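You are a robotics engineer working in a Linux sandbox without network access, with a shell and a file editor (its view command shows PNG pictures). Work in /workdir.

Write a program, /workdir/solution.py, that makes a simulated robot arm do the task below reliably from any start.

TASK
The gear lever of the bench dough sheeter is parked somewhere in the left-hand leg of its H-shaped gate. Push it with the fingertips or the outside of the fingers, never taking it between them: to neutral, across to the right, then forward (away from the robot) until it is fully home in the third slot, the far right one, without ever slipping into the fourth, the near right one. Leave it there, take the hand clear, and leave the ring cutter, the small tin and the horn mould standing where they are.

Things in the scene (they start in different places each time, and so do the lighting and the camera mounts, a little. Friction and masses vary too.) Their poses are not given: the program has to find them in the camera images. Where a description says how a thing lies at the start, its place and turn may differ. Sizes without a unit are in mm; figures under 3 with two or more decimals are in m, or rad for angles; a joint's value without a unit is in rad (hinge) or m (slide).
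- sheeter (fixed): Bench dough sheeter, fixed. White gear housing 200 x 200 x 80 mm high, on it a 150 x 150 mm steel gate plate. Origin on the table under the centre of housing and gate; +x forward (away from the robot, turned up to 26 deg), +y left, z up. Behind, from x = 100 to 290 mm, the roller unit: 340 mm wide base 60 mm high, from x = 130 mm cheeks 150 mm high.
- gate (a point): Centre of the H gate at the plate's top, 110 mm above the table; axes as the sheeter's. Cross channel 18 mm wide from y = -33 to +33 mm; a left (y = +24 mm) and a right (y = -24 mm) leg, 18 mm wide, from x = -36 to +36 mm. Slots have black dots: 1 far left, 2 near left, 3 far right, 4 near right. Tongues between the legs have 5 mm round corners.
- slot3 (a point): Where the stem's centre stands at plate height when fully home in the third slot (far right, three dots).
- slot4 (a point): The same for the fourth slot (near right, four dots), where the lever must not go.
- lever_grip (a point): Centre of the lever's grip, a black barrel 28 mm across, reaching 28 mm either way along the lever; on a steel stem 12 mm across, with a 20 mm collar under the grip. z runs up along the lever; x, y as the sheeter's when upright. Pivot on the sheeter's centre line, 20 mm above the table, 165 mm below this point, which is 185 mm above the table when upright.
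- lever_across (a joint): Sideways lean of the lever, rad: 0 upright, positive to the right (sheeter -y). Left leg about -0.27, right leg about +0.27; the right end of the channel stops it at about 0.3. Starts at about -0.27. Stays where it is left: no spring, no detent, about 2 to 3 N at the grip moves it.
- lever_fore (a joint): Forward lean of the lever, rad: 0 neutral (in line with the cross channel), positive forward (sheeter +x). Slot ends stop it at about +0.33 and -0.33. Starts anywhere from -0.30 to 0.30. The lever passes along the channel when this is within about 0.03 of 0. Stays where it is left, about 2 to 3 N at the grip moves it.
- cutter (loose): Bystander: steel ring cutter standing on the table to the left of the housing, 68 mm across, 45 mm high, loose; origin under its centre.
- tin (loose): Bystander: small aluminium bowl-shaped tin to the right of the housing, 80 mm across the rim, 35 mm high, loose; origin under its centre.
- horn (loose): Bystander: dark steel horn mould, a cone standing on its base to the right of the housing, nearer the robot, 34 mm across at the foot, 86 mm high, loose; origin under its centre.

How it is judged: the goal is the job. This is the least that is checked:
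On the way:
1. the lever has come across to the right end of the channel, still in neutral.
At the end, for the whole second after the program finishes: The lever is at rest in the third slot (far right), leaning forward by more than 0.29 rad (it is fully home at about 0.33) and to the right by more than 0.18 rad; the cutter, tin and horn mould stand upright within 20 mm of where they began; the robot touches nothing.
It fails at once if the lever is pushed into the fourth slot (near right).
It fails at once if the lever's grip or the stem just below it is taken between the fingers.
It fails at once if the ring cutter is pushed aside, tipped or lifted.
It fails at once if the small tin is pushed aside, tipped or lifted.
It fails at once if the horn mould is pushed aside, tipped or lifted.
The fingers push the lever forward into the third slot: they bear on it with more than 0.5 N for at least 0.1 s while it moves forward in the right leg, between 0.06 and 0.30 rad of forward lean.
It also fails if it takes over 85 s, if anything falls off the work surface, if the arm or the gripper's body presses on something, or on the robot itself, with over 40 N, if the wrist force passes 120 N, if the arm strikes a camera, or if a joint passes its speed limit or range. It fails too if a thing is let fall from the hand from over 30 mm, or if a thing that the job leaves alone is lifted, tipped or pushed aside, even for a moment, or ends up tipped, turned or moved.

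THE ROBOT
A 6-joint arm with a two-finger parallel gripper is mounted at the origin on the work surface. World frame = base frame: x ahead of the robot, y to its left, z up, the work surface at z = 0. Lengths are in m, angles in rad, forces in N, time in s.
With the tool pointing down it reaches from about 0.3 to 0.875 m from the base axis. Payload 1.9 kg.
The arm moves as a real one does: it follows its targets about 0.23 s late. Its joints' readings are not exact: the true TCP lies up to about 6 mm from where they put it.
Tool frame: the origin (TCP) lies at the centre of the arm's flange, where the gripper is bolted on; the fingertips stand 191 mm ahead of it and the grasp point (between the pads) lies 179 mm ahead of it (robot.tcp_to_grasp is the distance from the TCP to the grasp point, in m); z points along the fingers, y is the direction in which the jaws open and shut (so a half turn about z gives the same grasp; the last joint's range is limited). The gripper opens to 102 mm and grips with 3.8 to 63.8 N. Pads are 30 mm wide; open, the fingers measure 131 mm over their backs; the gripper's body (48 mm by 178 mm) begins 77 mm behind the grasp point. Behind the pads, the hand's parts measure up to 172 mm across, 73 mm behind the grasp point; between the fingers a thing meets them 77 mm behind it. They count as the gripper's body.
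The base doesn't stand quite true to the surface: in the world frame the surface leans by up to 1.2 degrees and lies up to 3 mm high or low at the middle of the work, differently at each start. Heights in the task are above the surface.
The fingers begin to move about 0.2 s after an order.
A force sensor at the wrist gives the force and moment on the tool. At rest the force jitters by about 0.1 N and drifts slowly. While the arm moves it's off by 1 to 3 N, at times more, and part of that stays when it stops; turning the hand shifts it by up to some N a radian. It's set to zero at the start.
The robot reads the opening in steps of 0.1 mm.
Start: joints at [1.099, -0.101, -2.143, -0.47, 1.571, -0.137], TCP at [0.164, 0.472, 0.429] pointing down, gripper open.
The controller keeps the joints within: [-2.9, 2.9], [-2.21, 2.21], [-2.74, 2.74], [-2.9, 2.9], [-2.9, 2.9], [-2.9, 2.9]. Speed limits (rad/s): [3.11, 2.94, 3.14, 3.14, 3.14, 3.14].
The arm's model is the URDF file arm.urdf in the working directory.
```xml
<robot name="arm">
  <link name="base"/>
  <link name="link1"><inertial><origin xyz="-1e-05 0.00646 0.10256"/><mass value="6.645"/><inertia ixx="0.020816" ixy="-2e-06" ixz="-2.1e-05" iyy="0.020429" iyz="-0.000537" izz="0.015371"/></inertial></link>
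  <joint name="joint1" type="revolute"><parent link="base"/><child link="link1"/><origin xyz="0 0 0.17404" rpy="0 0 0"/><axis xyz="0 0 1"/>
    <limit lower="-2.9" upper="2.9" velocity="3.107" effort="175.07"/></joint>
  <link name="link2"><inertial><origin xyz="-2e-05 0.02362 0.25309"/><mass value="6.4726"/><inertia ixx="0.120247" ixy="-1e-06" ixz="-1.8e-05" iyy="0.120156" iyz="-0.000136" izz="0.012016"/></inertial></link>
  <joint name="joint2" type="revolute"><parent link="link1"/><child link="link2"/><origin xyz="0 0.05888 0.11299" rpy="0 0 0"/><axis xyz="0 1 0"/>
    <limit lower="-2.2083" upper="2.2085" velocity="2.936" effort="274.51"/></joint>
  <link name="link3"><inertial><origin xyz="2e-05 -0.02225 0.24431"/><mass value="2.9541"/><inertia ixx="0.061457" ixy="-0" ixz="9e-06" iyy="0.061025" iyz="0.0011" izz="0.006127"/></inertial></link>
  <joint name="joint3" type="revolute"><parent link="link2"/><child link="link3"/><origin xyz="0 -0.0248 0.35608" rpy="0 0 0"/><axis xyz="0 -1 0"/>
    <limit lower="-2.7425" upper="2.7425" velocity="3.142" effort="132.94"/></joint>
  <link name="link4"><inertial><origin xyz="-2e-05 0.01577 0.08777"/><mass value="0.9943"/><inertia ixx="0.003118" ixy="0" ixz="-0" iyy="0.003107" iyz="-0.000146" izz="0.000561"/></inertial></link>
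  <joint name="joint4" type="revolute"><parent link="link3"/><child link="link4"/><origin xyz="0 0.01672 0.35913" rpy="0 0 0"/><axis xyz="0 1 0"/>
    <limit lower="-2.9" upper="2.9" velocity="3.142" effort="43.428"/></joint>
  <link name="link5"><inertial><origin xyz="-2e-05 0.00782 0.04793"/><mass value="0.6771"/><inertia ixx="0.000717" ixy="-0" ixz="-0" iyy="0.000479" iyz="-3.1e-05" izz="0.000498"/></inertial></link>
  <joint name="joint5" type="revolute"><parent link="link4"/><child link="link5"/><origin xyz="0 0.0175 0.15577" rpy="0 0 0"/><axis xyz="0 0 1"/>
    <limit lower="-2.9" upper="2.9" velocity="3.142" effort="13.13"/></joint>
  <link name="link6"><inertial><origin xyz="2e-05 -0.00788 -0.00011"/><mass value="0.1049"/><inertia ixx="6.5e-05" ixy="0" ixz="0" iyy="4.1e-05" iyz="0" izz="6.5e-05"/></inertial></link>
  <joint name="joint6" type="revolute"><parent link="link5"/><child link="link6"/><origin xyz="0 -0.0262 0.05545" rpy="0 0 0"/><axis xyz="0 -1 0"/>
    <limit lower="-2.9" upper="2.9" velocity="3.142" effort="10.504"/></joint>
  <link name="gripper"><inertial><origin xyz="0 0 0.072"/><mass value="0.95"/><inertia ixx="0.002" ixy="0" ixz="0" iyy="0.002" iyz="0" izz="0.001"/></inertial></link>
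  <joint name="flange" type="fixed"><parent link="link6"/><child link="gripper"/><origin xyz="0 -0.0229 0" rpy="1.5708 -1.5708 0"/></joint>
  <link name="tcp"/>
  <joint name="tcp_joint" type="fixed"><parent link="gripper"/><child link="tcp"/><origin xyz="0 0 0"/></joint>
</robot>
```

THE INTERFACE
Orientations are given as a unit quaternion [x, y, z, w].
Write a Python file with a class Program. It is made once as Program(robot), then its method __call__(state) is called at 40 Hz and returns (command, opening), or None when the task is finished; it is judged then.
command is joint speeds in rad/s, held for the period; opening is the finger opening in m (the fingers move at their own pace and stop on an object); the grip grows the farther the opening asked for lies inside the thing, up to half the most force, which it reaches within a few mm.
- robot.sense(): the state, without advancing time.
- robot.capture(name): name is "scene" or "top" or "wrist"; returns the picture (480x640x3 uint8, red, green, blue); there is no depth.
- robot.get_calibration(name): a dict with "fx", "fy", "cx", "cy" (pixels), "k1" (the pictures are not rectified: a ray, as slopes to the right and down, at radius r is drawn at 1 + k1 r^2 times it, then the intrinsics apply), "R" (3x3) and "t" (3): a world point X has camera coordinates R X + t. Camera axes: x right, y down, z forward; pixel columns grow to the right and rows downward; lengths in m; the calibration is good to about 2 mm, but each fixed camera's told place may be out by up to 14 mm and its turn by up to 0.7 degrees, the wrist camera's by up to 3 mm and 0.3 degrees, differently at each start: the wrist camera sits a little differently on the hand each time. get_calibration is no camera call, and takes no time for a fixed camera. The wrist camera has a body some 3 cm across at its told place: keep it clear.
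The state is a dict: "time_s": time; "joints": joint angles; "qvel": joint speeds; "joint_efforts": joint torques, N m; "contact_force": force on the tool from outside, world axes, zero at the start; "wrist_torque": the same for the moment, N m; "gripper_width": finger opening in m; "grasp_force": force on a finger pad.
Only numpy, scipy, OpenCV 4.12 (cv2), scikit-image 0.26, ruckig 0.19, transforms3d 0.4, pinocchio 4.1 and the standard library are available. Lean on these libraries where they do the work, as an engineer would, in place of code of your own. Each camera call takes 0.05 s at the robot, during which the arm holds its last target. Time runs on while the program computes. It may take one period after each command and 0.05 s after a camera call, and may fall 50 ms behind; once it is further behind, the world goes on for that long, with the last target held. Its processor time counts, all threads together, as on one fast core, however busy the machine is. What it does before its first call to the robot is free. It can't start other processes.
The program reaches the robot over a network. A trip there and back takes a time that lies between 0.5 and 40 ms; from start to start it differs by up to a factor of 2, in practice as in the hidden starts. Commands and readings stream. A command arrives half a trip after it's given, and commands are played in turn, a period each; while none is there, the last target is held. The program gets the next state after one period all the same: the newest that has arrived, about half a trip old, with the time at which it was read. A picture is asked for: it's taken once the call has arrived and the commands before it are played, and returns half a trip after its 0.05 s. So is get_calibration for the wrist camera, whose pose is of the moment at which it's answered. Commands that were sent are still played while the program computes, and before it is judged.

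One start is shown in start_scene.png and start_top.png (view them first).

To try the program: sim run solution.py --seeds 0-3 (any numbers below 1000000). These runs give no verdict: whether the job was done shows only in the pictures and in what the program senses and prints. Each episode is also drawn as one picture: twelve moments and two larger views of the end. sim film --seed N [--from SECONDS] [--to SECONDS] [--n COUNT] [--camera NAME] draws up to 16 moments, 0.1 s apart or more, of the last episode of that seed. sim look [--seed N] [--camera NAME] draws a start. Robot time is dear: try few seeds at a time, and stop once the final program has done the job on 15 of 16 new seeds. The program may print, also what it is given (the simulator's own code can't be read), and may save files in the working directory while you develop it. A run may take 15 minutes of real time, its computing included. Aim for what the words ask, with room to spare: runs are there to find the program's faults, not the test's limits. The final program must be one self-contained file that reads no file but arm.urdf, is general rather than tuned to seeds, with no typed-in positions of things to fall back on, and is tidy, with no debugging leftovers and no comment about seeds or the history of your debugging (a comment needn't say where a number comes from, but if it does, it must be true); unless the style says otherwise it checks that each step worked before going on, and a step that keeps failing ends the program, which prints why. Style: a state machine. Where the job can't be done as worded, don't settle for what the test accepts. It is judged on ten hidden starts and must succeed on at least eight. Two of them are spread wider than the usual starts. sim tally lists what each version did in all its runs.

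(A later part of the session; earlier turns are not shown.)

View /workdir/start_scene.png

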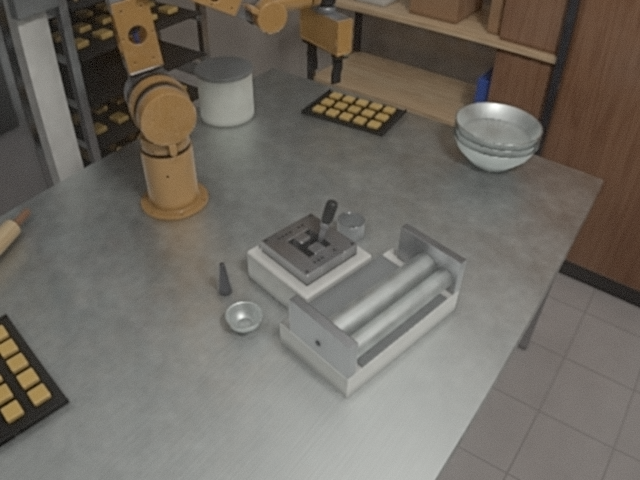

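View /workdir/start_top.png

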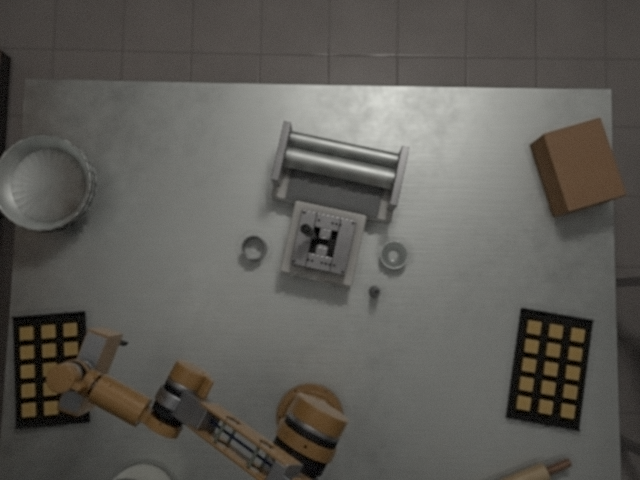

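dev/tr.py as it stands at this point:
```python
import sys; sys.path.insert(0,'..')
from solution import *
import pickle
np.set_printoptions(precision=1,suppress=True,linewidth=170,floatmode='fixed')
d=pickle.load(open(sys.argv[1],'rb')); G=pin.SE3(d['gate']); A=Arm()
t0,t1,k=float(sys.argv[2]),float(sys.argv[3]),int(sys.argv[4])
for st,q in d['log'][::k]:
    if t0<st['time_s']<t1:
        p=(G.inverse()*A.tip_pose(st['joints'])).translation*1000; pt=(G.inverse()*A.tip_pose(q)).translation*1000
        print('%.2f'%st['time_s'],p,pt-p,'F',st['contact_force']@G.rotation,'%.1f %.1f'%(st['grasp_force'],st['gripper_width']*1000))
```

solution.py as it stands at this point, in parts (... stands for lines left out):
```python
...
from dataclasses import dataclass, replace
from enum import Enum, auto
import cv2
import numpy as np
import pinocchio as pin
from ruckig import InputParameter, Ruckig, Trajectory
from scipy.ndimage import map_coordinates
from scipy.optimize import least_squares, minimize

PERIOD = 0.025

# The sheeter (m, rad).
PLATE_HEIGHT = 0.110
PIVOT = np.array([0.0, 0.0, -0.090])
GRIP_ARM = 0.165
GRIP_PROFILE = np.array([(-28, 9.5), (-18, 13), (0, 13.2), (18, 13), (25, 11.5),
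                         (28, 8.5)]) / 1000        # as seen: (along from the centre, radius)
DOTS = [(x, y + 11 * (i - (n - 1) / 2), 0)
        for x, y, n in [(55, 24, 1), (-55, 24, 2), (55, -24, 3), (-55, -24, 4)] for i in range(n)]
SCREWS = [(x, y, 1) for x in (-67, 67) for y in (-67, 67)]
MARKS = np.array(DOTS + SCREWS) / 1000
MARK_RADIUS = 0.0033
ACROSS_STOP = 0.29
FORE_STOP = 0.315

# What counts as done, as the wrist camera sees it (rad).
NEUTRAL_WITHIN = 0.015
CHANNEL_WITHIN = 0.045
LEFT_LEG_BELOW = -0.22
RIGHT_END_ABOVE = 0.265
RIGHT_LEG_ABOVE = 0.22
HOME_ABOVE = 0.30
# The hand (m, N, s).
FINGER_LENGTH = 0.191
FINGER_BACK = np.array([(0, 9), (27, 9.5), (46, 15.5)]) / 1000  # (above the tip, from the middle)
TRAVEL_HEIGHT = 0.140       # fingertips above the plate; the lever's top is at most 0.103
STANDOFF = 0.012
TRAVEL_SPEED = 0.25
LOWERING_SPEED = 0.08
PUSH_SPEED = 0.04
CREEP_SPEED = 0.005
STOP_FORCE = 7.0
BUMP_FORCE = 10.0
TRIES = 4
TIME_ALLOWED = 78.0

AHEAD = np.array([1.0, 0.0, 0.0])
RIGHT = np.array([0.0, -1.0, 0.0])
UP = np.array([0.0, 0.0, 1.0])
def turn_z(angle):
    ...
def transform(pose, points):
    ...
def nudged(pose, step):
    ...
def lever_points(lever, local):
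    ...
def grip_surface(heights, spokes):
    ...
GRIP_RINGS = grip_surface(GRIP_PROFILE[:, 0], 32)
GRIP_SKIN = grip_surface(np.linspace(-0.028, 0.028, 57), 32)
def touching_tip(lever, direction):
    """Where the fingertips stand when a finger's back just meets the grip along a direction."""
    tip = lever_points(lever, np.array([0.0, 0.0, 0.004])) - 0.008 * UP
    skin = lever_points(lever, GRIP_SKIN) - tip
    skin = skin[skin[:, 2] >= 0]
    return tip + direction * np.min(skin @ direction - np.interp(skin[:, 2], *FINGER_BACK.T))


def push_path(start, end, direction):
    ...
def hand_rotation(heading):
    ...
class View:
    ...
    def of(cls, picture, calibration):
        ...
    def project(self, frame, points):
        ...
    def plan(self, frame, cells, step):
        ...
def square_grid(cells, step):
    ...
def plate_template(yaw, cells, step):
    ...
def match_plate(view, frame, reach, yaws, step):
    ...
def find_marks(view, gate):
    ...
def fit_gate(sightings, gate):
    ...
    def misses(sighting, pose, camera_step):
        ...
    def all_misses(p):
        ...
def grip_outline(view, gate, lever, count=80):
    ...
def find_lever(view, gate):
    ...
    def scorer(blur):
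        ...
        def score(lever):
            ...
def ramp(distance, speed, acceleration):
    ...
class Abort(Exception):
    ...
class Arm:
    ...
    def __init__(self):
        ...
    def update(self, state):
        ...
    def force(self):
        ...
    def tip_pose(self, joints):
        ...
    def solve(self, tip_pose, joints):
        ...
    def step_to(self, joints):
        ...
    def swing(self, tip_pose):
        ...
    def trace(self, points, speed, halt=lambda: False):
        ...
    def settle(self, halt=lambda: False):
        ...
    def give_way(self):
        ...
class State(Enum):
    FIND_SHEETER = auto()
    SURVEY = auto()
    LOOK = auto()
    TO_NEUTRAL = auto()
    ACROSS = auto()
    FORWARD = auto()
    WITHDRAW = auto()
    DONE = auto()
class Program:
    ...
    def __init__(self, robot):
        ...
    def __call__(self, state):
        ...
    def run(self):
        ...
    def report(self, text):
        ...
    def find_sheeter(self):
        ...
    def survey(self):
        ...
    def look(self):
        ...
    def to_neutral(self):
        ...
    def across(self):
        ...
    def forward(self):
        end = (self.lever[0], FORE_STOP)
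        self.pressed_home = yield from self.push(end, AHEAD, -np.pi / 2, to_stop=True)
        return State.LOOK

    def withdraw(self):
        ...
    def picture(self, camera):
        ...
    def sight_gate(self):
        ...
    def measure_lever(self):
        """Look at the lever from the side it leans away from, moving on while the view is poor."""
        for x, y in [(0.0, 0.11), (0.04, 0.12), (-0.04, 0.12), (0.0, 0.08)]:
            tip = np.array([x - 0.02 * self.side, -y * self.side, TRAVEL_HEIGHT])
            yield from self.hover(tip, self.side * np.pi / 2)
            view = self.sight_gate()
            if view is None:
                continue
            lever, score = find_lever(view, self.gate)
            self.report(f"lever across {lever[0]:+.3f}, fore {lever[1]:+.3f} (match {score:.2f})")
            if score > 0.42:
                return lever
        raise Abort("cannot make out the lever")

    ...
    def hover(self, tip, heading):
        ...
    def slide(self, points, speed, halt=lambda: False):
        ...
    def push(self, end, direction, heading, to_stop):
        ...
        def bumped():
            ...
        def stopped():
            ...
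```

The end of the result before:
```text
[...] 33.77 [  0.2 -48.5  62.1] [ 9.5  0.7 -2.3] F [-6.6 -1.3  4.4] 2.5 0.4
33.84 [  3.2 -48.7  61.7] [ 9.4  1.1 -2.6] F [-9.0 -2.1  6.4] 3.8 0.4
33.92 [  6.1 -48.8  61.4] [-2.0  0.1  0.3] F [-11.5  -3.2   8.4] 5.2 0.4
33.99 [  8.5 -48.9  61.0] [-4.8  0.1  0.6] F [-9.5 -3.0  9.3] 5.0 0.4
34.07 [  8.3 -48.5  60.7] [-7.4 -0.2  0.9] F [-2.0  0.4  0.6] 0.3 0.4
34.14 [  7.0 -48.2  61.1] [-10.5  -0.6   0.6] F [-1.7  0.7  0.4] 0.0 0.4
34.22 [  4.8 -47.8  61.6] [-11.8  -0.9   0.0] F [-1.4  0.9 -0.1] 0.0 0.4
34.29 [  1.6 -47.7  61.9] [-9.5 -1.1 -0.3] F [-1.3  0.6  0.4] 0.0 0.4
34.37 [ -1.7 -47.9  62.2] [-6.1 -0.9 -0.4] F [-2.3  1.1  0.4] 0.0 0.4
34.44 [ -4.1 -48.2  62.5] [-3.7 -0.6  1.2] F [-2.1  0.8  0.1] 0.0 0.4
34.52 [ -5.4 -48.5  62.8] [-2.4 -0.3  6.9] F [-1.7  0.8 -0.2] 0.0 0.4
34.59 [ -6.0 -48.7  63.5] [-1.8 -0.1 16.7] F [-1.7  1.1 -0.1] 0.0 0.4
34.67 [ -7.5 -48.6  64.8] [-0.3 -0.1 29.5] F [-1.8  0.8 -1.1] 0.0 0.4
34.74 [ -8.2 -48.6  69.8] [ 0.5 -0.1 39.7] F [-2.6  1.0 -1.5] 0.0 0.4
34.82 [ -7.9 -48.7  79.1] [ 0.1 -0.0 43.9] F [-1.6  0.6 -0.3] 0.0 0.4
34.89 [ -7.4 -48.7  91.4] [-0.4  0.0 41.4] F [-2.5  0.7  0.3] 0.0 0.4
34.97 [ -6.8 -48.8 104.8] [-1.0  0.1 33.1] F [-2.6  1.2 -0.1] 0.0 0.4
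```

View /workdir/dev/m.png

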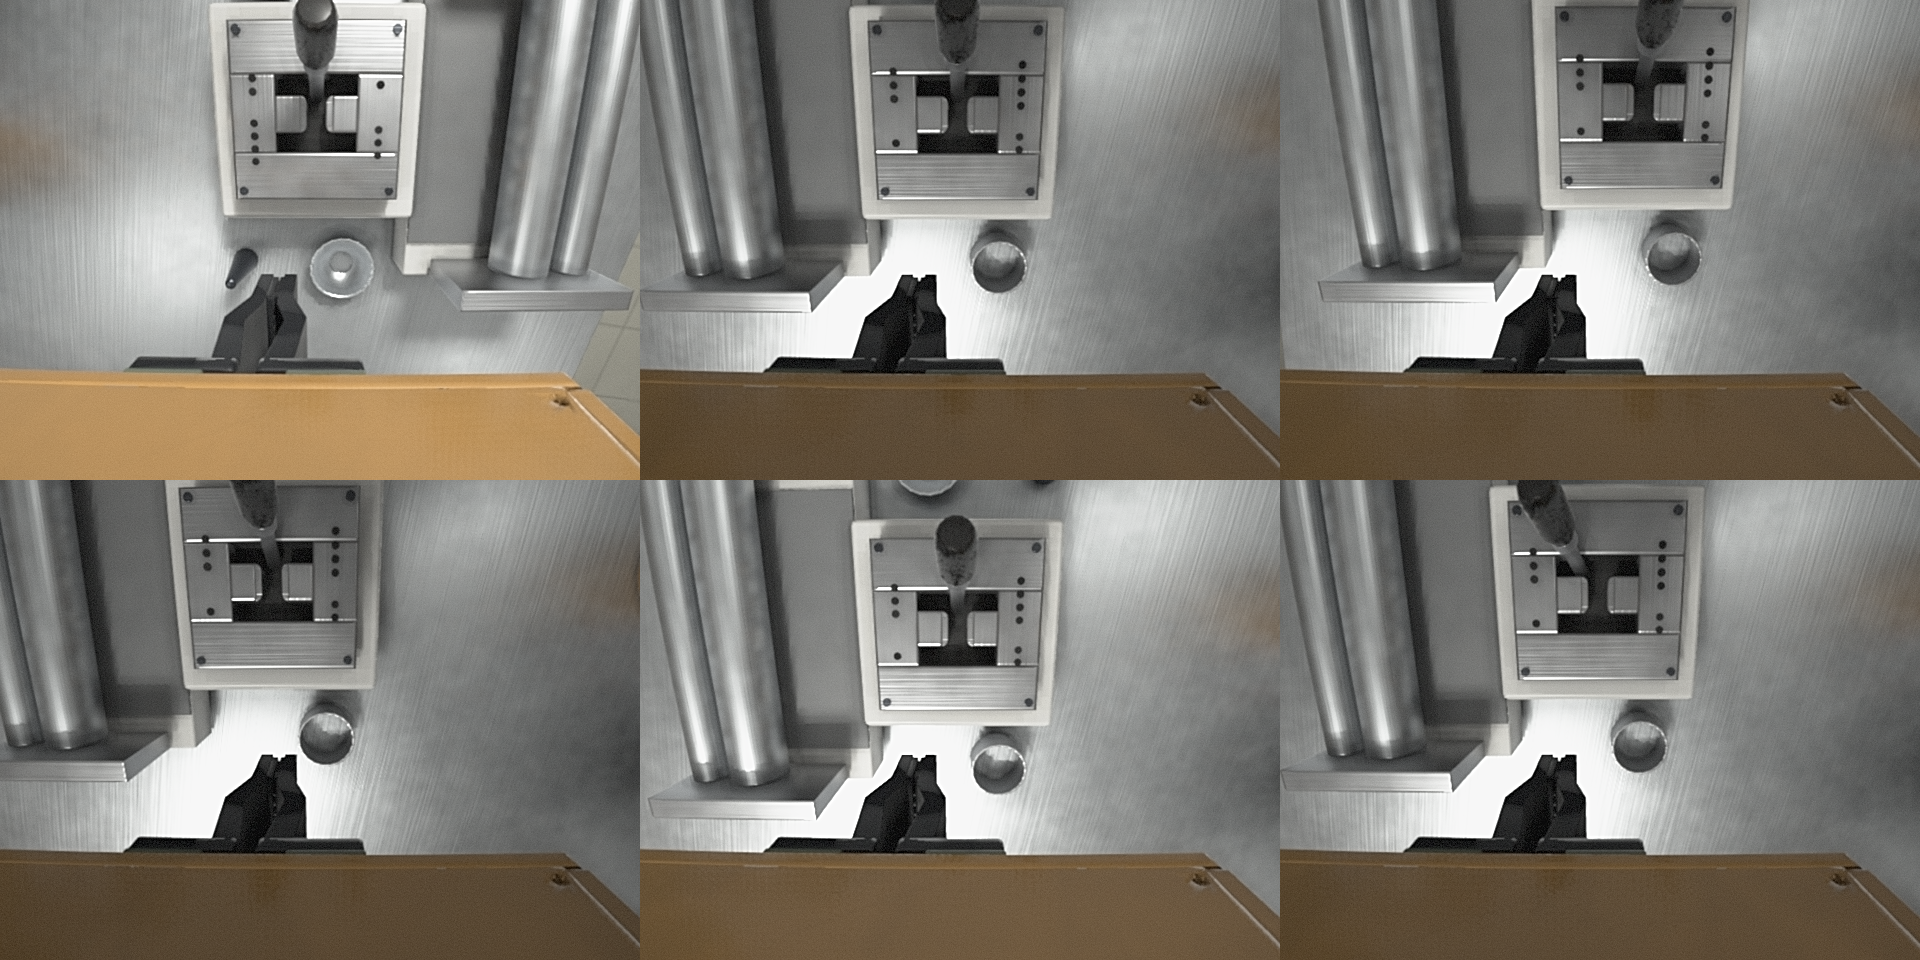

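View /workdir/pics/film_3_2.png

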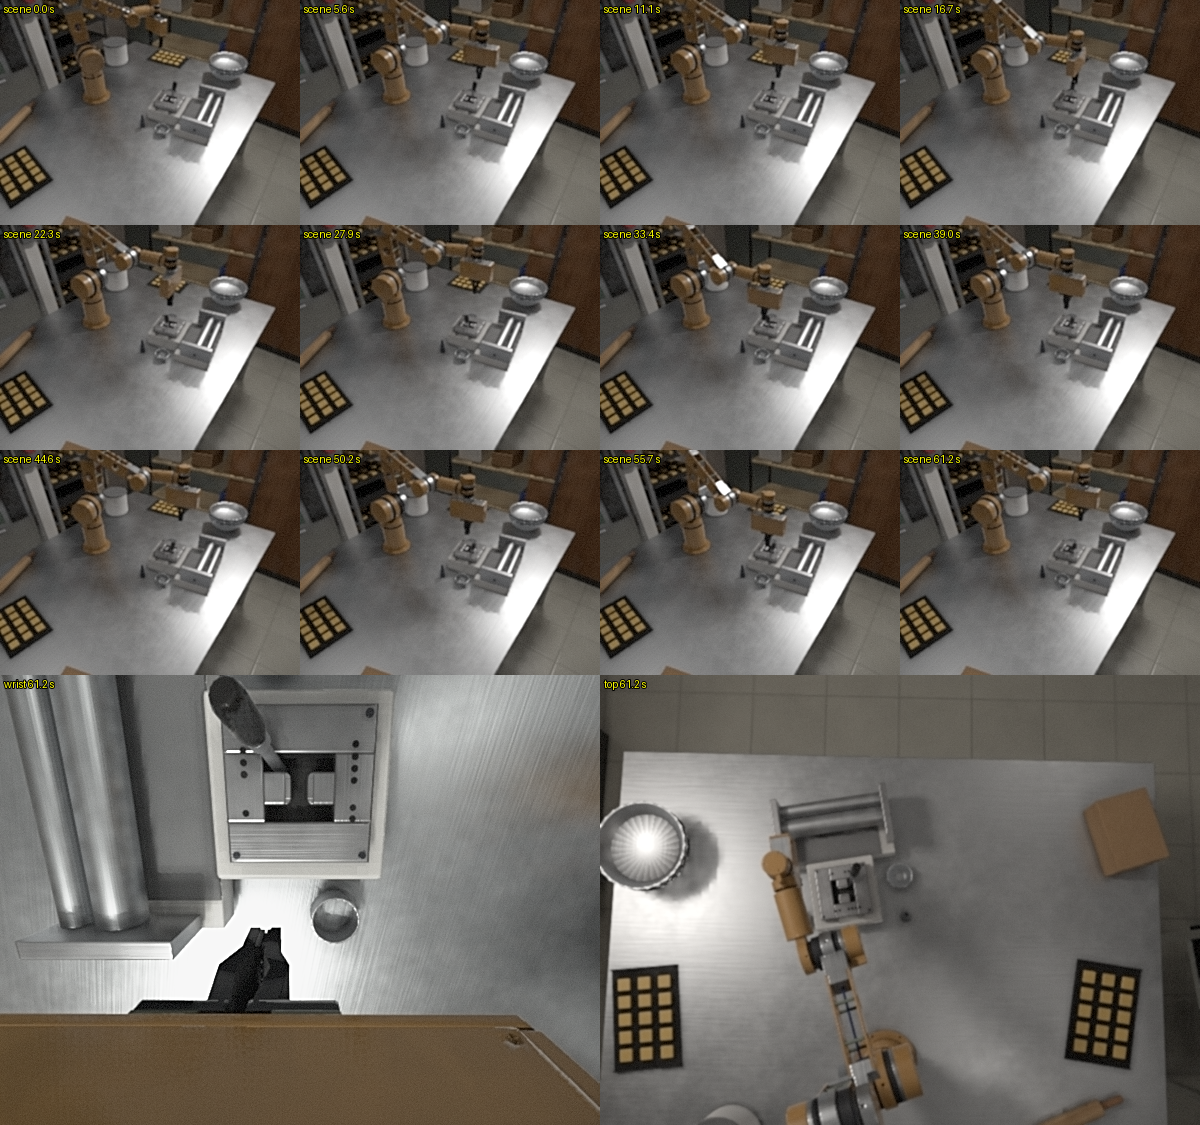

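```bash
cd /workdir; python3 - <<'E'
s=open('solution.py').read()
def rep(a,b):
    global s
    assert s.count(a)==1,a
    s=s.replace(a,b)
rep('''    """Where the fingertips stand when a finger's back just meets the grip along a direction."""
    tip = lever_points(lever, np.array([0.0, 0.0, 0.004])) - 0.008 * UP
''','''    """Where the fingertips stand when a finger's back just meets the grip along a direction.

    Their height is that of one spot on the grip's near side, so that the finger does not rub
    down the grip as it leans: that would wedge the stem against the side of its slot.
    """
    tip = lever_points(lever, 0.002 * UP)
    tip[2] = lever_points(lever, -0.006 * UP - GRIP_RADIUS * direction)[2]
''')
rep("GRIP_ARM = 0.165\n","GRIP_ARM = 0.165\nGRIP_RADIUS = 0.014\n")
rep("ACROSS_STOP = 0.29\n","LEG_MIDDLE = 0.26\nACROSS_STOP = 0.29\n")
rep("        end = (self.lever[0], FORE_STOP)\n","        end = (LEG_MIDDLE, FORE_STOP)\n")
rep('''        for x, y in [(0.0, 0.11), (0.04, 0.12), (-0.04, 0.12), (0.0, 0.08)]:
            tip = np.array([x - 0.02 * self.side, -y * self.side, TRAVEL_HEIGHT])
            yield from self.hover(tip, self.side * np.pi / 2)
''','''        for side, x in [(self.side, 0.0), (self.side, 0.04), (self.side, -0.04), (-self.side, 0.0)]:
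            tip = np.array([x - 0.02 * side, -0.075 * side, TRAVEL_HEIGHT])
            yield from self.hover(tip, side * np.pi / 2)
''')
rep('''"""Look at the lever from the side it leans away from, moving on while the view is poor."""''','''"""Look down on the gate, the fingers on the side away from the lever; move on if need be."""''')
rep("PUSH_SPEED = 0.04","PUSH_SPEED = 0.035")
open('solution.py','w').write(s)
E
cat solution.py dev/hook.py > dev/t.py; sim run dev/t.py --seeds 2-3
```

```text
seed 2: ran (56.46 s, 1.48 s of it while the program computed)
  peaks (forces smoothed over 0.04 s; joint_speed as a share of its limit): {'wrist_N': 11.72, 'joint_speed': 0.63}
  printed:
      0.0 s  FIND_SHEETER
      0.0 s  SURVEY
      2.4 s  LOOK
      4.4 s  lever across -0.258, fore +0.067 (match 0.68)
      4.4 s  TO_NEUTRAL
     10.8 s  LOOK
     12.2 s  lever across -0.259, fore +0.001 (match 0.67)
     12.2 s  ACROSS
     23.0 s  LOOK
     25.0 s  lever across +0.293, fore +0.002 (match 0.61)
     25.0 s  FORWARD
     29.9 s  the lever is blocked
     31.6 s  LOOK
     33.0 s  lever across +0.295, fore +0.173 (match 0.59)
     33.0 s  FORWARD
     37.1 s  the lever is blocked
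     38.8 s  LOOK
     40.2 s  lever across +0.297, fore +0.193 (match 0.58)
     40.2 s  FORWARD
     44.4 s  the lever is blocked
     46.1 s  LOOK
     47.5 s  lever across +0.298, fore +0.217 (match 0.60)
     47.5 s  FORWARD
     51.7 s  the lever is blocked
     53.4 s  LOOK
     54.8 s  lever across +0.299, fore +0.240 (match 0.62)
     54.8 s  FAILED in FORWARD: no success in 4 tries
    gate [0.5011 0.127  0.1117] [ 0.006 -0.005  0.164]
seed 3: ran (60.72 s, 1.37 s of it while the program computed)
  peaks (forces smoothed over 0.04 s; joint_speed as a share of its limit): {'wrist_N': 9.79, 'joint_speed': 0.63}
  printed:
      0.0 s  FIND_SHEETER
      0.0 s  SURVEY
      2.8 s  LOOK
      4.9 s  lever across -0.273, fore +0.086 (match 0.70)
      4.9 s  TO_NEUTRAL
     11.3 s  LOOK
     12.7 s  lever across -0.272, fore -0.000 (match 0.71)
     12.7 s  ACROSS
     23.5 s  LOOK
     25.5 s  lever across +0.295, fore -0.001 (match 0.63)
     25.5 s  FORWARD
     30.4 s  the lever is blocked
     32.0 s  LOOK
     33.4 s  lever across +0.296, fore +0.190 (match 0.61)
     33.4 s  FORWARD
     41.6 s  LOOK
     43.0 s  lever across +0.298, fore +0.290 (match 0.69)
     43.0 s  FORWARD
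     49.7 s  LOOK
     51.0 s  lever across +0.298, fore +0.295 (match 0.69)
     51.0 s  FORWARD
     57.8 s  LOOK
     59.1 s  lever across +0.298, fore +0.298 (match 0.69)
     59.1 s  FAILED in FORWARD: no success in 4 tries
    gate [ 0.6285 -0.1333  0.1119] [-0.003 -0.015  0.068]
seed 2 drawn, picture: /workdir/pics/film_5_2.png
seed 3 drawn, picture: /workdir/pics/film_5_3.png
2 run
```

```bash
cd /workdir/dev; ls run*; python3 tr.py run_501_12[67].pkl 2>/dev/null; f=$(ls -t run_501*|head -1); python3 tr.py $f 28.6 30.3 2;echo; python3 tr.py $f 36.4 37.5 2; echo;  python3 tr.py run_628*.pkl 29 30.8 3; echo; python3 tr.py run_628*.pkl 36.5 40.5 3;  python3 -c "
import pickle,cv2,numpy as np,glob
o=pickle.load(open(glob.glob('run_628*')[0],'rb'))['pics']
cv2.imwrite('m.png',cv2.resize(o[-1][1][20:260,180:440,::-1],None,fx=4,fy=4,interpolation=cv2.INTER_CUBIC))"
```

View /workdir/dev/m.png

```text
run_501_126.pkl
run_628_-133.pkl
28.62 [-33.5 -48.4  63.0] [ 3.8  0.1 -0.7] F [-1.7  0.6  0.1] 0.0 0.4
28.68 [-33.5 -48.4  62.7] [ 5.6  0.0 -0.3] F [-1.7  0.5  0.1] 0.0 0.4
28.73 [-33.1 -48.3  62.4] [ 6.9 -0.0 -0.0] F [-1.7  0.6  0.1] 0.0 0.4
28.77 [-32.1 -48.3  62.4] [ 7.6 -0.0 -0.0] F [-2.0  0.9  0.0] 0.0 0.4
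28.82 [-30.6 -48.3  62.5] [ 7.9  0.0 -0.2] F [-1.8  0.6  0.2] 0.0 0.4
28.88 [-29.0 -48.4  62.6] [ 8.0  0.2 -0.2] F [-1.8  1.0  0.0] 0.0 0.4
28.93 [-27.4 -48.4  62.6] [ 8.1  0.4 -0.0] F [-2.1  1.0 -0.1] 0.0 0.4
28.98 [-25.7 -48.4  62.6] [8.2 0.6 0.1] F [-1.7  0.8 -0.0] 0.0 0.4
29.02 [-24.0 -48.3  62.7] [8.3 0.7 0.2] F [-2.3  0.6 -0.1] 0.2 0.4
29.07 [-22.3 -48.3  62.7] [8.3 0.9 0.3] F [-4.0 -0.3  0.8] 1.1 0.4
29.12 [-20.6 -48.2  62.9] [8.3 1.0 0.2] F [-4.1 -0.3  0.3] 1.1 0.4
29.18 [-18.8 -48.1  63.1] [8.2 1.1 0.1] F [-4.1 -0.2 -0.3] 1.1 0.4
29.23 [-17.1 -47.9  63.2] [8.3 1.2 0.1] F [-4.3 -1.0  0.2] 1.1 0.4
29.27 [-15.4 -47.8  63.3] [8.3 1.2 0.0] F [-4.2 -1.0 -0.6] 1.0 0.4
29.32 [-13.7 -47.6  63.4] [ 8.3  1.3 -0.0] F [-3.8 -0.8 -0.8] 1.0 0.4
29.38 [-11.9 -47.4  63.5] [ 8.3  1.3 -0.1] F [-3.7 -0.8 -0.2] 1.0 0.4
29.43 [-10.2 -47.2  63.6] [ 8.3  1.3 -0.3] F [-3.8 -0.9 -0.5] 1.0 0.4
29.48 [ -8.5 -46.9  63.7] [ 8.3  1.4 -0.4] F [-3.6 -0.7 -0.4] 1.0 0.4
29.52 [ -6.7 -46.7  63.8] [ 8.3  1.4 -0.5] F [-3.7 -0.5 -0.4] 1.0 0.4
29.57 [ -5.0 -46.4  63.9] [ 8.3  1.4 -0.6] F [-3.8 -0.7 -0.4] 1.0 0.4
29.62 [ -3.3 -46.2  63.9] [ 8.3  1.4 -0.7] F [-4.6 -1.8 -0.5] 1.3 0.4
29.68 [ -1.7 -46.2  63.7] [ 8.4  1.6 -0.7] F [-6.4 -2.4  0.3] 2.0 0.4
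29.73 [ -0.1 -46.2  63.6] [ 8.6  1.9 -0.6] F [-7.5 -3.5  1.1] 2.8 0.4
29.77 [  1.4 -46.3  63.4] [ 8.8  2.3 -0.6] F [-8.9 -4.6  1.0] 3.4 0.4
29.82 [  3.0 -46.2  63.3] [-0.8 -0.0  0.1] F [-9.5 -5.1  0.8] 3.8 0.4
29.88 [  4.6 -46.2  63.1] [-2.5 -0.0  0.3] F [-10.4  -6.7   1.9] 4.3 0.4
29.93 [  5.5 -46.2  62.9] [-4.4 -0.1  0.5] F [-8.4 -5.0  3.2] 3.6 0.4
29.98 [  5.5 -46.0  62.9] [-6.6 -0.3  0.5] F [-5.7 -2.6  0.2] 1.8 0.4
30.02 [  5.2 -45.6  63.1] [-9.2 -0.7  0.2] F [-2.7 -0.1 -0.3] 0.3 0.4
30.07 [  4.3 -45.3  63.5] [-11.3  -1.0  -0.1] F [-1.6  0.2 -0.3] 0.0 0.4
30.12 [  2.9 -45.1  63.7] [-11.9  -1.2  -0.3] F [-1.6  0.4 -0.0] 0.0 0.4
30.18 [  1.0 -44.9  63.8] [-10.7  -1.3  -0.5] F [-1.8  1.1 -0.0] 0.0 0.4
30.23 [ -1.3 -45.0  63.9] [-8.4 -1.2 -0.6] F [-2.1  1.3 -0.1] 0.0 0.4
30.27 [ -3.5 -45.2  64.1] [-6.3 -1.1 -0.6] F [-2.0  0.5  0.1] 0.0 0.4

36.43 [ -5.8 -48.0  63.2] [-0.2  0.1 -1.0] F [-2.1  0.6  0.0] 0.0 0.4
36.48 [ -5.8 -48.0  63.1] [ 1.2  0.1 -0.9] F [-2.2  0.6  0.2] 0.0 0.4
36.53 [ -5.8 -48.0  63.0] [ 2.9  0.1 -0.8] F [-1.9  0.7  0.3] 0.0 0.4
36.58 [ -5.9 -48.0  62.8] [ 4.7  0.1 -0.5] F [-1.9  0.8  0.3] 0.0 0.4
36.63 [ -5.7 -47.9  62.4] [ 6.3 -0.0 -0.2] F [-2.2  0.6 -0.0] 0.0 0.4
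36.68 [ -4.9 -47.9  62.3] [ 7.2 -0.0 -0.1] F [-2.4  0.6  0.0] 0.0 0.4
36.73 [ -3.6 -47.9  62.5] [ 7.7  0.0 -0.2] F [-2.1  0.8  0.2] 0.0 0.4
36.78 [ -2.0 -47.9  62.6] [ 7.8  0.1 -0.4] F [-1.8  0.9  0.1] 0.0 0.4
36.83 [ -0.3 -48.0  62.7] [ 7.8  0.7 -0.6] F [-1.6  0.8 -0.1] 0.0 0.4
36.88 [  1.5 -48.0  62.8] [ 7.7  1.2 -0.6] F [-1.7  0.5 -0.1] 0.0 0.4
36.93 [  3.2 -47.9  62.8] [ 7.7  1.6 -0.8] F [-2.1  0.7  0.0] 0.0 0.4
36.98 [  4.8 -47.8  62.8] [ 7.7  2.0 -0.8] F [-2.2  0.9  0.0] 0.2 0.4
37.03 [  6.0 -47.7  62.4] [ 3.7  1.1 -0.2] F [-10.4  -0.9   6.0] 4.7 0.4
37.08 [  7.4 -47.7  62.3] [-1.4 -0.1  0.1] F [-11.2  -2.1   5.7] 5.3 0.4
37.13 [  8.7 -47.6  62.1] [-3.2 -0.1  0.3] F [-10.4  -3.0   6.1] 5.2 0.4
37.18 [  9.0 -47.6  62.0] [-5.1 -0.2  0.4] F [-5.8 -1.8  3.9] 2.5 0.4
37.23 [  8.9 -47.4  62.1] [-7.6 -0.3  0.3] F [-3.2 -0.6  0.5] 0.8 0.4
37.28 [  8.2 -46.9  62.1] [-10.0  -0.8   0.3] F [-1.3  0.6  0.1] 0.0 0.4
37.33 [  7.0 -46.7  62.2] [-11.3  -1.0   0.2] F [-1.4  1.0  0.1] 0.0 0.4
37.38 [  5.3 -46.7  62.3] [-11.0  -1.1   0.1] F [-1.6  1.4 -0.0] 0.0 0.4
37.43 [  3.2 -46.7  62.4] [-9.2 -1.0 -0.1] F [-2.2  0.7 -0.1] 0.0 0.4
37.48 [  1.0 -46.9  62.7] [-7.0 -0.9 -0.3] F [-1.9  0.8  0.1] 0.0 0.4

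29.02 [-34.0 -49.0  62.8] [ 4.8  0.4 -0.6] F [-0.8 -1.2  0.0] 0.0 0.4
29.10 [-33.4 -49.2  62.5] [ 6.9  0.6 -0.3] F [-1.1 -1.3 -0.2] 0.0 0.4
29.18 [-31.5 -49.5  62.8] [ 7.6  0.9 -0.6] F [-1.2 -1.4 -0.2] 0.0 0.4
29.25 [-29.2 -49.4  62.8] [ 7.9  1.0 -0.6] F [-1.0 -1.0  0.2] 0.0 0.4
29.32 [-26.8 -49.2  62.7] [ 8.1  1.0 -0.2] F [-1.0 -1.5  0.3] 0.0 0.4
29.40 [-24.3 -49.0  62.6] [8.2 1.1 0.1] F [-1.2 -1.0  0.5] 0.2 0.4
29.48 [-21.9 -48.8  62.7] [8.4 1.2 0.2] F [-3.3 -2.0  1.1] 1.1 0.4
29.55 [-19.4 -48.7  62.9] [8.5 1.5 0.1] F [-3.5 -2.5  0.7] 1.1 0.4
29.62 [-16.8 -48.5  63.1] [8.5 1.6 0.0] F [-3.1 -2.9 -0.0] 1.1 0.4
29.70 [-14.3 -48.1  63.2] [8.6 1.6 0.0] F [-3.1 -2.6 -0.2] 1.0 0.4
29.77 [-11.7 -47.7  63.3] [ 8.6  1.6 -0.1] F [-3.0 -2.4 -0.4] 1.0 0.4
29.85 [ -9.0 -47.3  63.4] [ 8.5  1.5 -0.2] F [-2.8 -2.7 -0.4] 1.0 0.4
29.93 [ -6.4 -46.9  63.5] [ 8.5  1.5 -0.3] F [-2.3 -3.1 -0.2] 1.0 0.4
30.00 [ -3.8 -46.5  63.6] [ 8.5  1.6 -0.5] F [-3.3 -2.9 -0.3] 1.1 0.4
30.07 [ -1.3 -46.2  63.5] [ 8.5  1.7 -0.6] F [-4.6 -3.5 -0.4] 1.7 0.4
30.15 [  1.1 -46.2  63.4] [ 8.8  2.0 -0.7] F [-6.1 -4.7 -0.1] 2.5 0.4
30.23 [  3.4 -46.2  63.2] [ 9.1  2.5 -0.7] F [-7.5 -5.8  0.4] 3.2 0.4
30.30 [  5.7 -46.2  62.9] [ 4.2  1.4 -0.3] F [-9.1 -7.1  0.4] 3.9 0.4
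30.38 [  8.0 -46.0  62.7] [-2.5 -0.1  0.3] F [-9.0 -7.2  0.8] 4.1 0.4
30.45 [  9.1 -45.8  62.4] [-5.5 -0.4  0.5] F [-4.4 -4.0  1.0] 1.9 0.4
30.52 [  8.9 -45.1  62.6] [-9.5 -1.1  0.4] F [-1.2 -1.6 -0.4] 0.1 0.4
30.60 [  7.5 -44.5  62.9] [-12.2  -1.7   0.1] F [-0.8 -1.6  0.1] 0.0 0.4
30.68 [  4.8 -44.4  63.1] [-11.1  -1.8  -0.1] F [-0.6 -1.3 -0.0] 0.0 0.4
30.75 [  1.3 -44.9  63.4] [-7.6 -1.3 -0.4] F [-0.7 -1.6 -0.0] 0.0 0.4

36.55 [ -3.0 -48.3  63.5] [-0.6  0.4 -1.7] F [-1.0 -1.3  0.0] 0.0 0.4
36.62 [ -3.0 -48.3  63.4] [-0.6  0.4 -1.5] F [-1.1 -1.2  0.1] 0.0 0.4
36.70 [ -3.0 -48.3  63.1] [-0.6  0.4 -1.3] F [-1.1 -1.1  0.0] 0.0 0.4
36.77 [ -3.1 -48.3  62.9] [ 0.5  0.4 -1.0] F [-1.0 -1.4 -0.0] 0.0 0.4
36.85 [ -3.1 -48.3  62.7] [ 3.0  0.4 -0.9] F [-1.1 -1.4  0.1] 0.0 0.4
36.92 [ -3.1 -48.3  62.2] [ 5.7  0.4 -0.4] F [-1.3 -1.3 -0.1] 0.0 0.4
37.00 [ -2.0 -48.6  62.2] [ 7.2  0.7 -0.4] F [-1.4 -1.6 -0.0] 0.0 0.4
37.08 [  0.1 -48.8  62.5] [ 7.7  0.9 -0.6] F [-0.9 -1.5 -0.0] 0.0 0.4
37.15 [  2.4 -48.7  62.4] [ 7.9  1.4 -0.6] F [-0.8 -1.5 -0.0] 0.0 0.4
37.23 [  4.8 -48.4  62.3] [ 8.0  2.0 -0.6] F [-1.1 -1.2 -0.3] 0.0 0.4
37.30 [  7.3 -48.0  62.2] [ 7.9  2.5 -0.6] F [-0.8 -1.0  0.2] 0.0 0.4
37.38 [  9.5 -47.7  61.9] [ 8.3  3.1 -0.6] F [-7.9 -2.4  3.3] 3.8 0.4
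37.45 [ 11.3 -47.6  61.7] [ 8.9  3.9 -0.5] F [-9.2 -3.9  3.3] 4.5 0.4
37.52 [ 13.5 -47.3  61.5] [ 8.7  5.0 -0.8] F [-8.9 -5.3  2.2] 4.2 0.4
37.60 [ 15.8 -47.0  61.3] [ 7.3  6.0 -1.0] F [-8.8 -7.2  1.1] 3.8 0.4
37.67 [ 18.0 -46.2  61.0] [ 5.1  5.4 -0.8] F [-7.9 -6.2  1.8] 3.7 0.4
37.75 [ 19.9 -45.1  60.7] [ 3.2  4.3 -0.5] F [-7.5 -6.3  1.8] 3.5 0.4
37.83 [ 21.2 -44.1  60.5] [ 2.0  3.3 -0.3] F [-7.1 -5.9  2.0] 3.3 0.4
37.90 [ 21.8 -43.5  60.4] [ 1.3  2.7 -0.2] F [-7.5 -6.2  1.9] 3.4 0.4
37.98 [ 22.2 -43.2  60.4] [ 1.0  2.4 -0.2] F [-6.9 -5.6  1.2] 3.0 0.4
38.05 [ 22.4 -43.0  60.3] [ 0.8  2.2 -0.1] F [-6.9 -5.4  1.5] 3.0 0.4
38.12 [ 22.5 -42.9  60.3] [ 0.7  2.1 -0.1] F [-7.0 -5.8  1.3] 3.1 0.4
38.20 [ 22.5 -42.9  60.3] [ 0.7  2.1 -0.1] F [-7.2 -5.9  1.5] 3.1 0.4
38.27 [ 22.5 -42.9  60.3] [ 0.6  2.1 -0.1] F [-7.1 -5.9  1.3] 3.0 0.4
38.35 [ 22.5 -42.9  60.3] [ 0.6  2.1 -0.1] F [-7.1 -5.9  1.4] 3.1 0.4
38.42 [ 22.5 -42.9  60.3] [ 0.6  2.1 -0.1] F [-7.1 -6.0  1.4] 3.1 0.4
38.50 [ 22.5 -42.9  60.3] [ 0.6  2.1 -0.1] F [-7.1 -5.9  1.3] 3.1 0.4
38.58 [ 22.5 -42.9  60.3] [ 0.6  2.1 -0.1] F [-7.1 -6.0  1.4] 3.1 0.4
38.65 [ 22.5 -42.9  60.3] [ 0.6  2.1 -0.1] F [-7.2 -6.0  1.3] 3.1 0.4
38.73 [ 22.5 -42.9  60.3] [ 0.6  2.1 -0.1] F [-7.1 -6.1  1.3] 3.1 0.4
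38.80 [ 22.5 -42.9  60.3] [ 0.6  2.1 -0.1] F [-7.1 -6.0  1.4] 3.1 0.4
38.88 [ 22.5 -42.9  60.3] [ 0.6  2.1 -0.1] F [-7.1 -6.0  1.4] 3.1 0.4
38.95 [ 22.5 -42.9  60.3] [ 0.6  2.1 -0.1] F [-7.2 -5.9  1.4] 3.1 0.4
39.02 [ 22.5 -42.9  60.3] [ 0.6  2.1 -0.1] F [-7.3 -6.0  1.3] 3.1 0.4
39.10 [ 22.5 -42.9  60.3] [ 0.6  2.1 -0.1] F [-7.2 -6.1  1.5] 3.1 0.4
39.17 [ 22.5 -42.9  60.3] [ 0.6  2.1 -0.1] F [-7.1 -6.0  1.4] 3.1 0.4
39.25 [ 22.5 -42.9  60.3] [ 0.8  2.1 -0.1] F [-7.2 -5.9  1.4] 3.1 0.4
39.33 [ 22.5 -42.9  60.3] [ 1.2  2.1 -0.1] F [-7.1 -5.9  1.4] 3.1 0.4
39.40 [ 22.6 -43.0  60.3] [ 1.6  2.1 -0.1] F [-7.6 -5.8  1.6] 3.3 0.4
39.48 [ 22.8 -43.0  60.3] [ 1.8  2.1 -0.1] F [-7.5 -5.7  1.2] 3.2 0.4
39.55 [ 23.0 -42.9  60.2] [ 1.9  2.1 -0.1] F [-7.3 -5.7  1.2] 3.2 0.4
39.62 [ 23.3 -42.9  60.2] [ 1.9  2.1 -0.0] F [-7.4 -5.6  1.3] 3.2 0.4
39.70 [ 23.6 -42.9  60.1] [2.0 2.0 0.1] F [-7.5 -5.6  1.2] 3.2 0.4
39.77 [ 24.0 -42.9  60.1] [2.0 2.0 0.1] F [-7.5 -5.8  1.0] 3.2 0.4
39.85 [ 24.3 -42.8  60.0] [2.1 2.0 0.2] F [-7.7 -5.6  0.7] 3.1 0.4
39.92 [ 24.6 -42.8  60.0] [-0.1 -0.0  0.0] F [-7.6 -5.6  0.8] 3.1 0.4
40.00 [ 24.9 -42.8  59.9] [-1.5  0.0  0.1] F [-7.8 -5.4  1.1] 3.3 0.4
40.08 [ 24.9 -42.9  59.9] [-5.1  0.1  0.1] F [-6.9 -4.8  1.0] 2.8 0.4
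40.15 [ 24.7 -42.9  59.8] [-9.4  0.0  0.2] F [-4.1 -4.2  1.8] 1.7 0.4
40.23 [ 23.6 -41.9  59.7] [-10.8  -0.9   0.4] F [-0.6 -0.9 -0.2] 0.0 0.4
40.30 [ 20.8 -41.5  59.5] [-8.3 -1.4  0.5] F [-0.6 -1.0 -0.4] 0.0 0.4
40.38 [ 17.8 -41.6  60.1] [-5.3 -1.2  0.4] F [-1.3 -1.3 -0.3] 0.0 0.4
40.45 [ 15.8 -42.2  60.9] [-3.3 -0.6  2.7] F [-0.9 -1.4  0.1] 0.0 0.4
```

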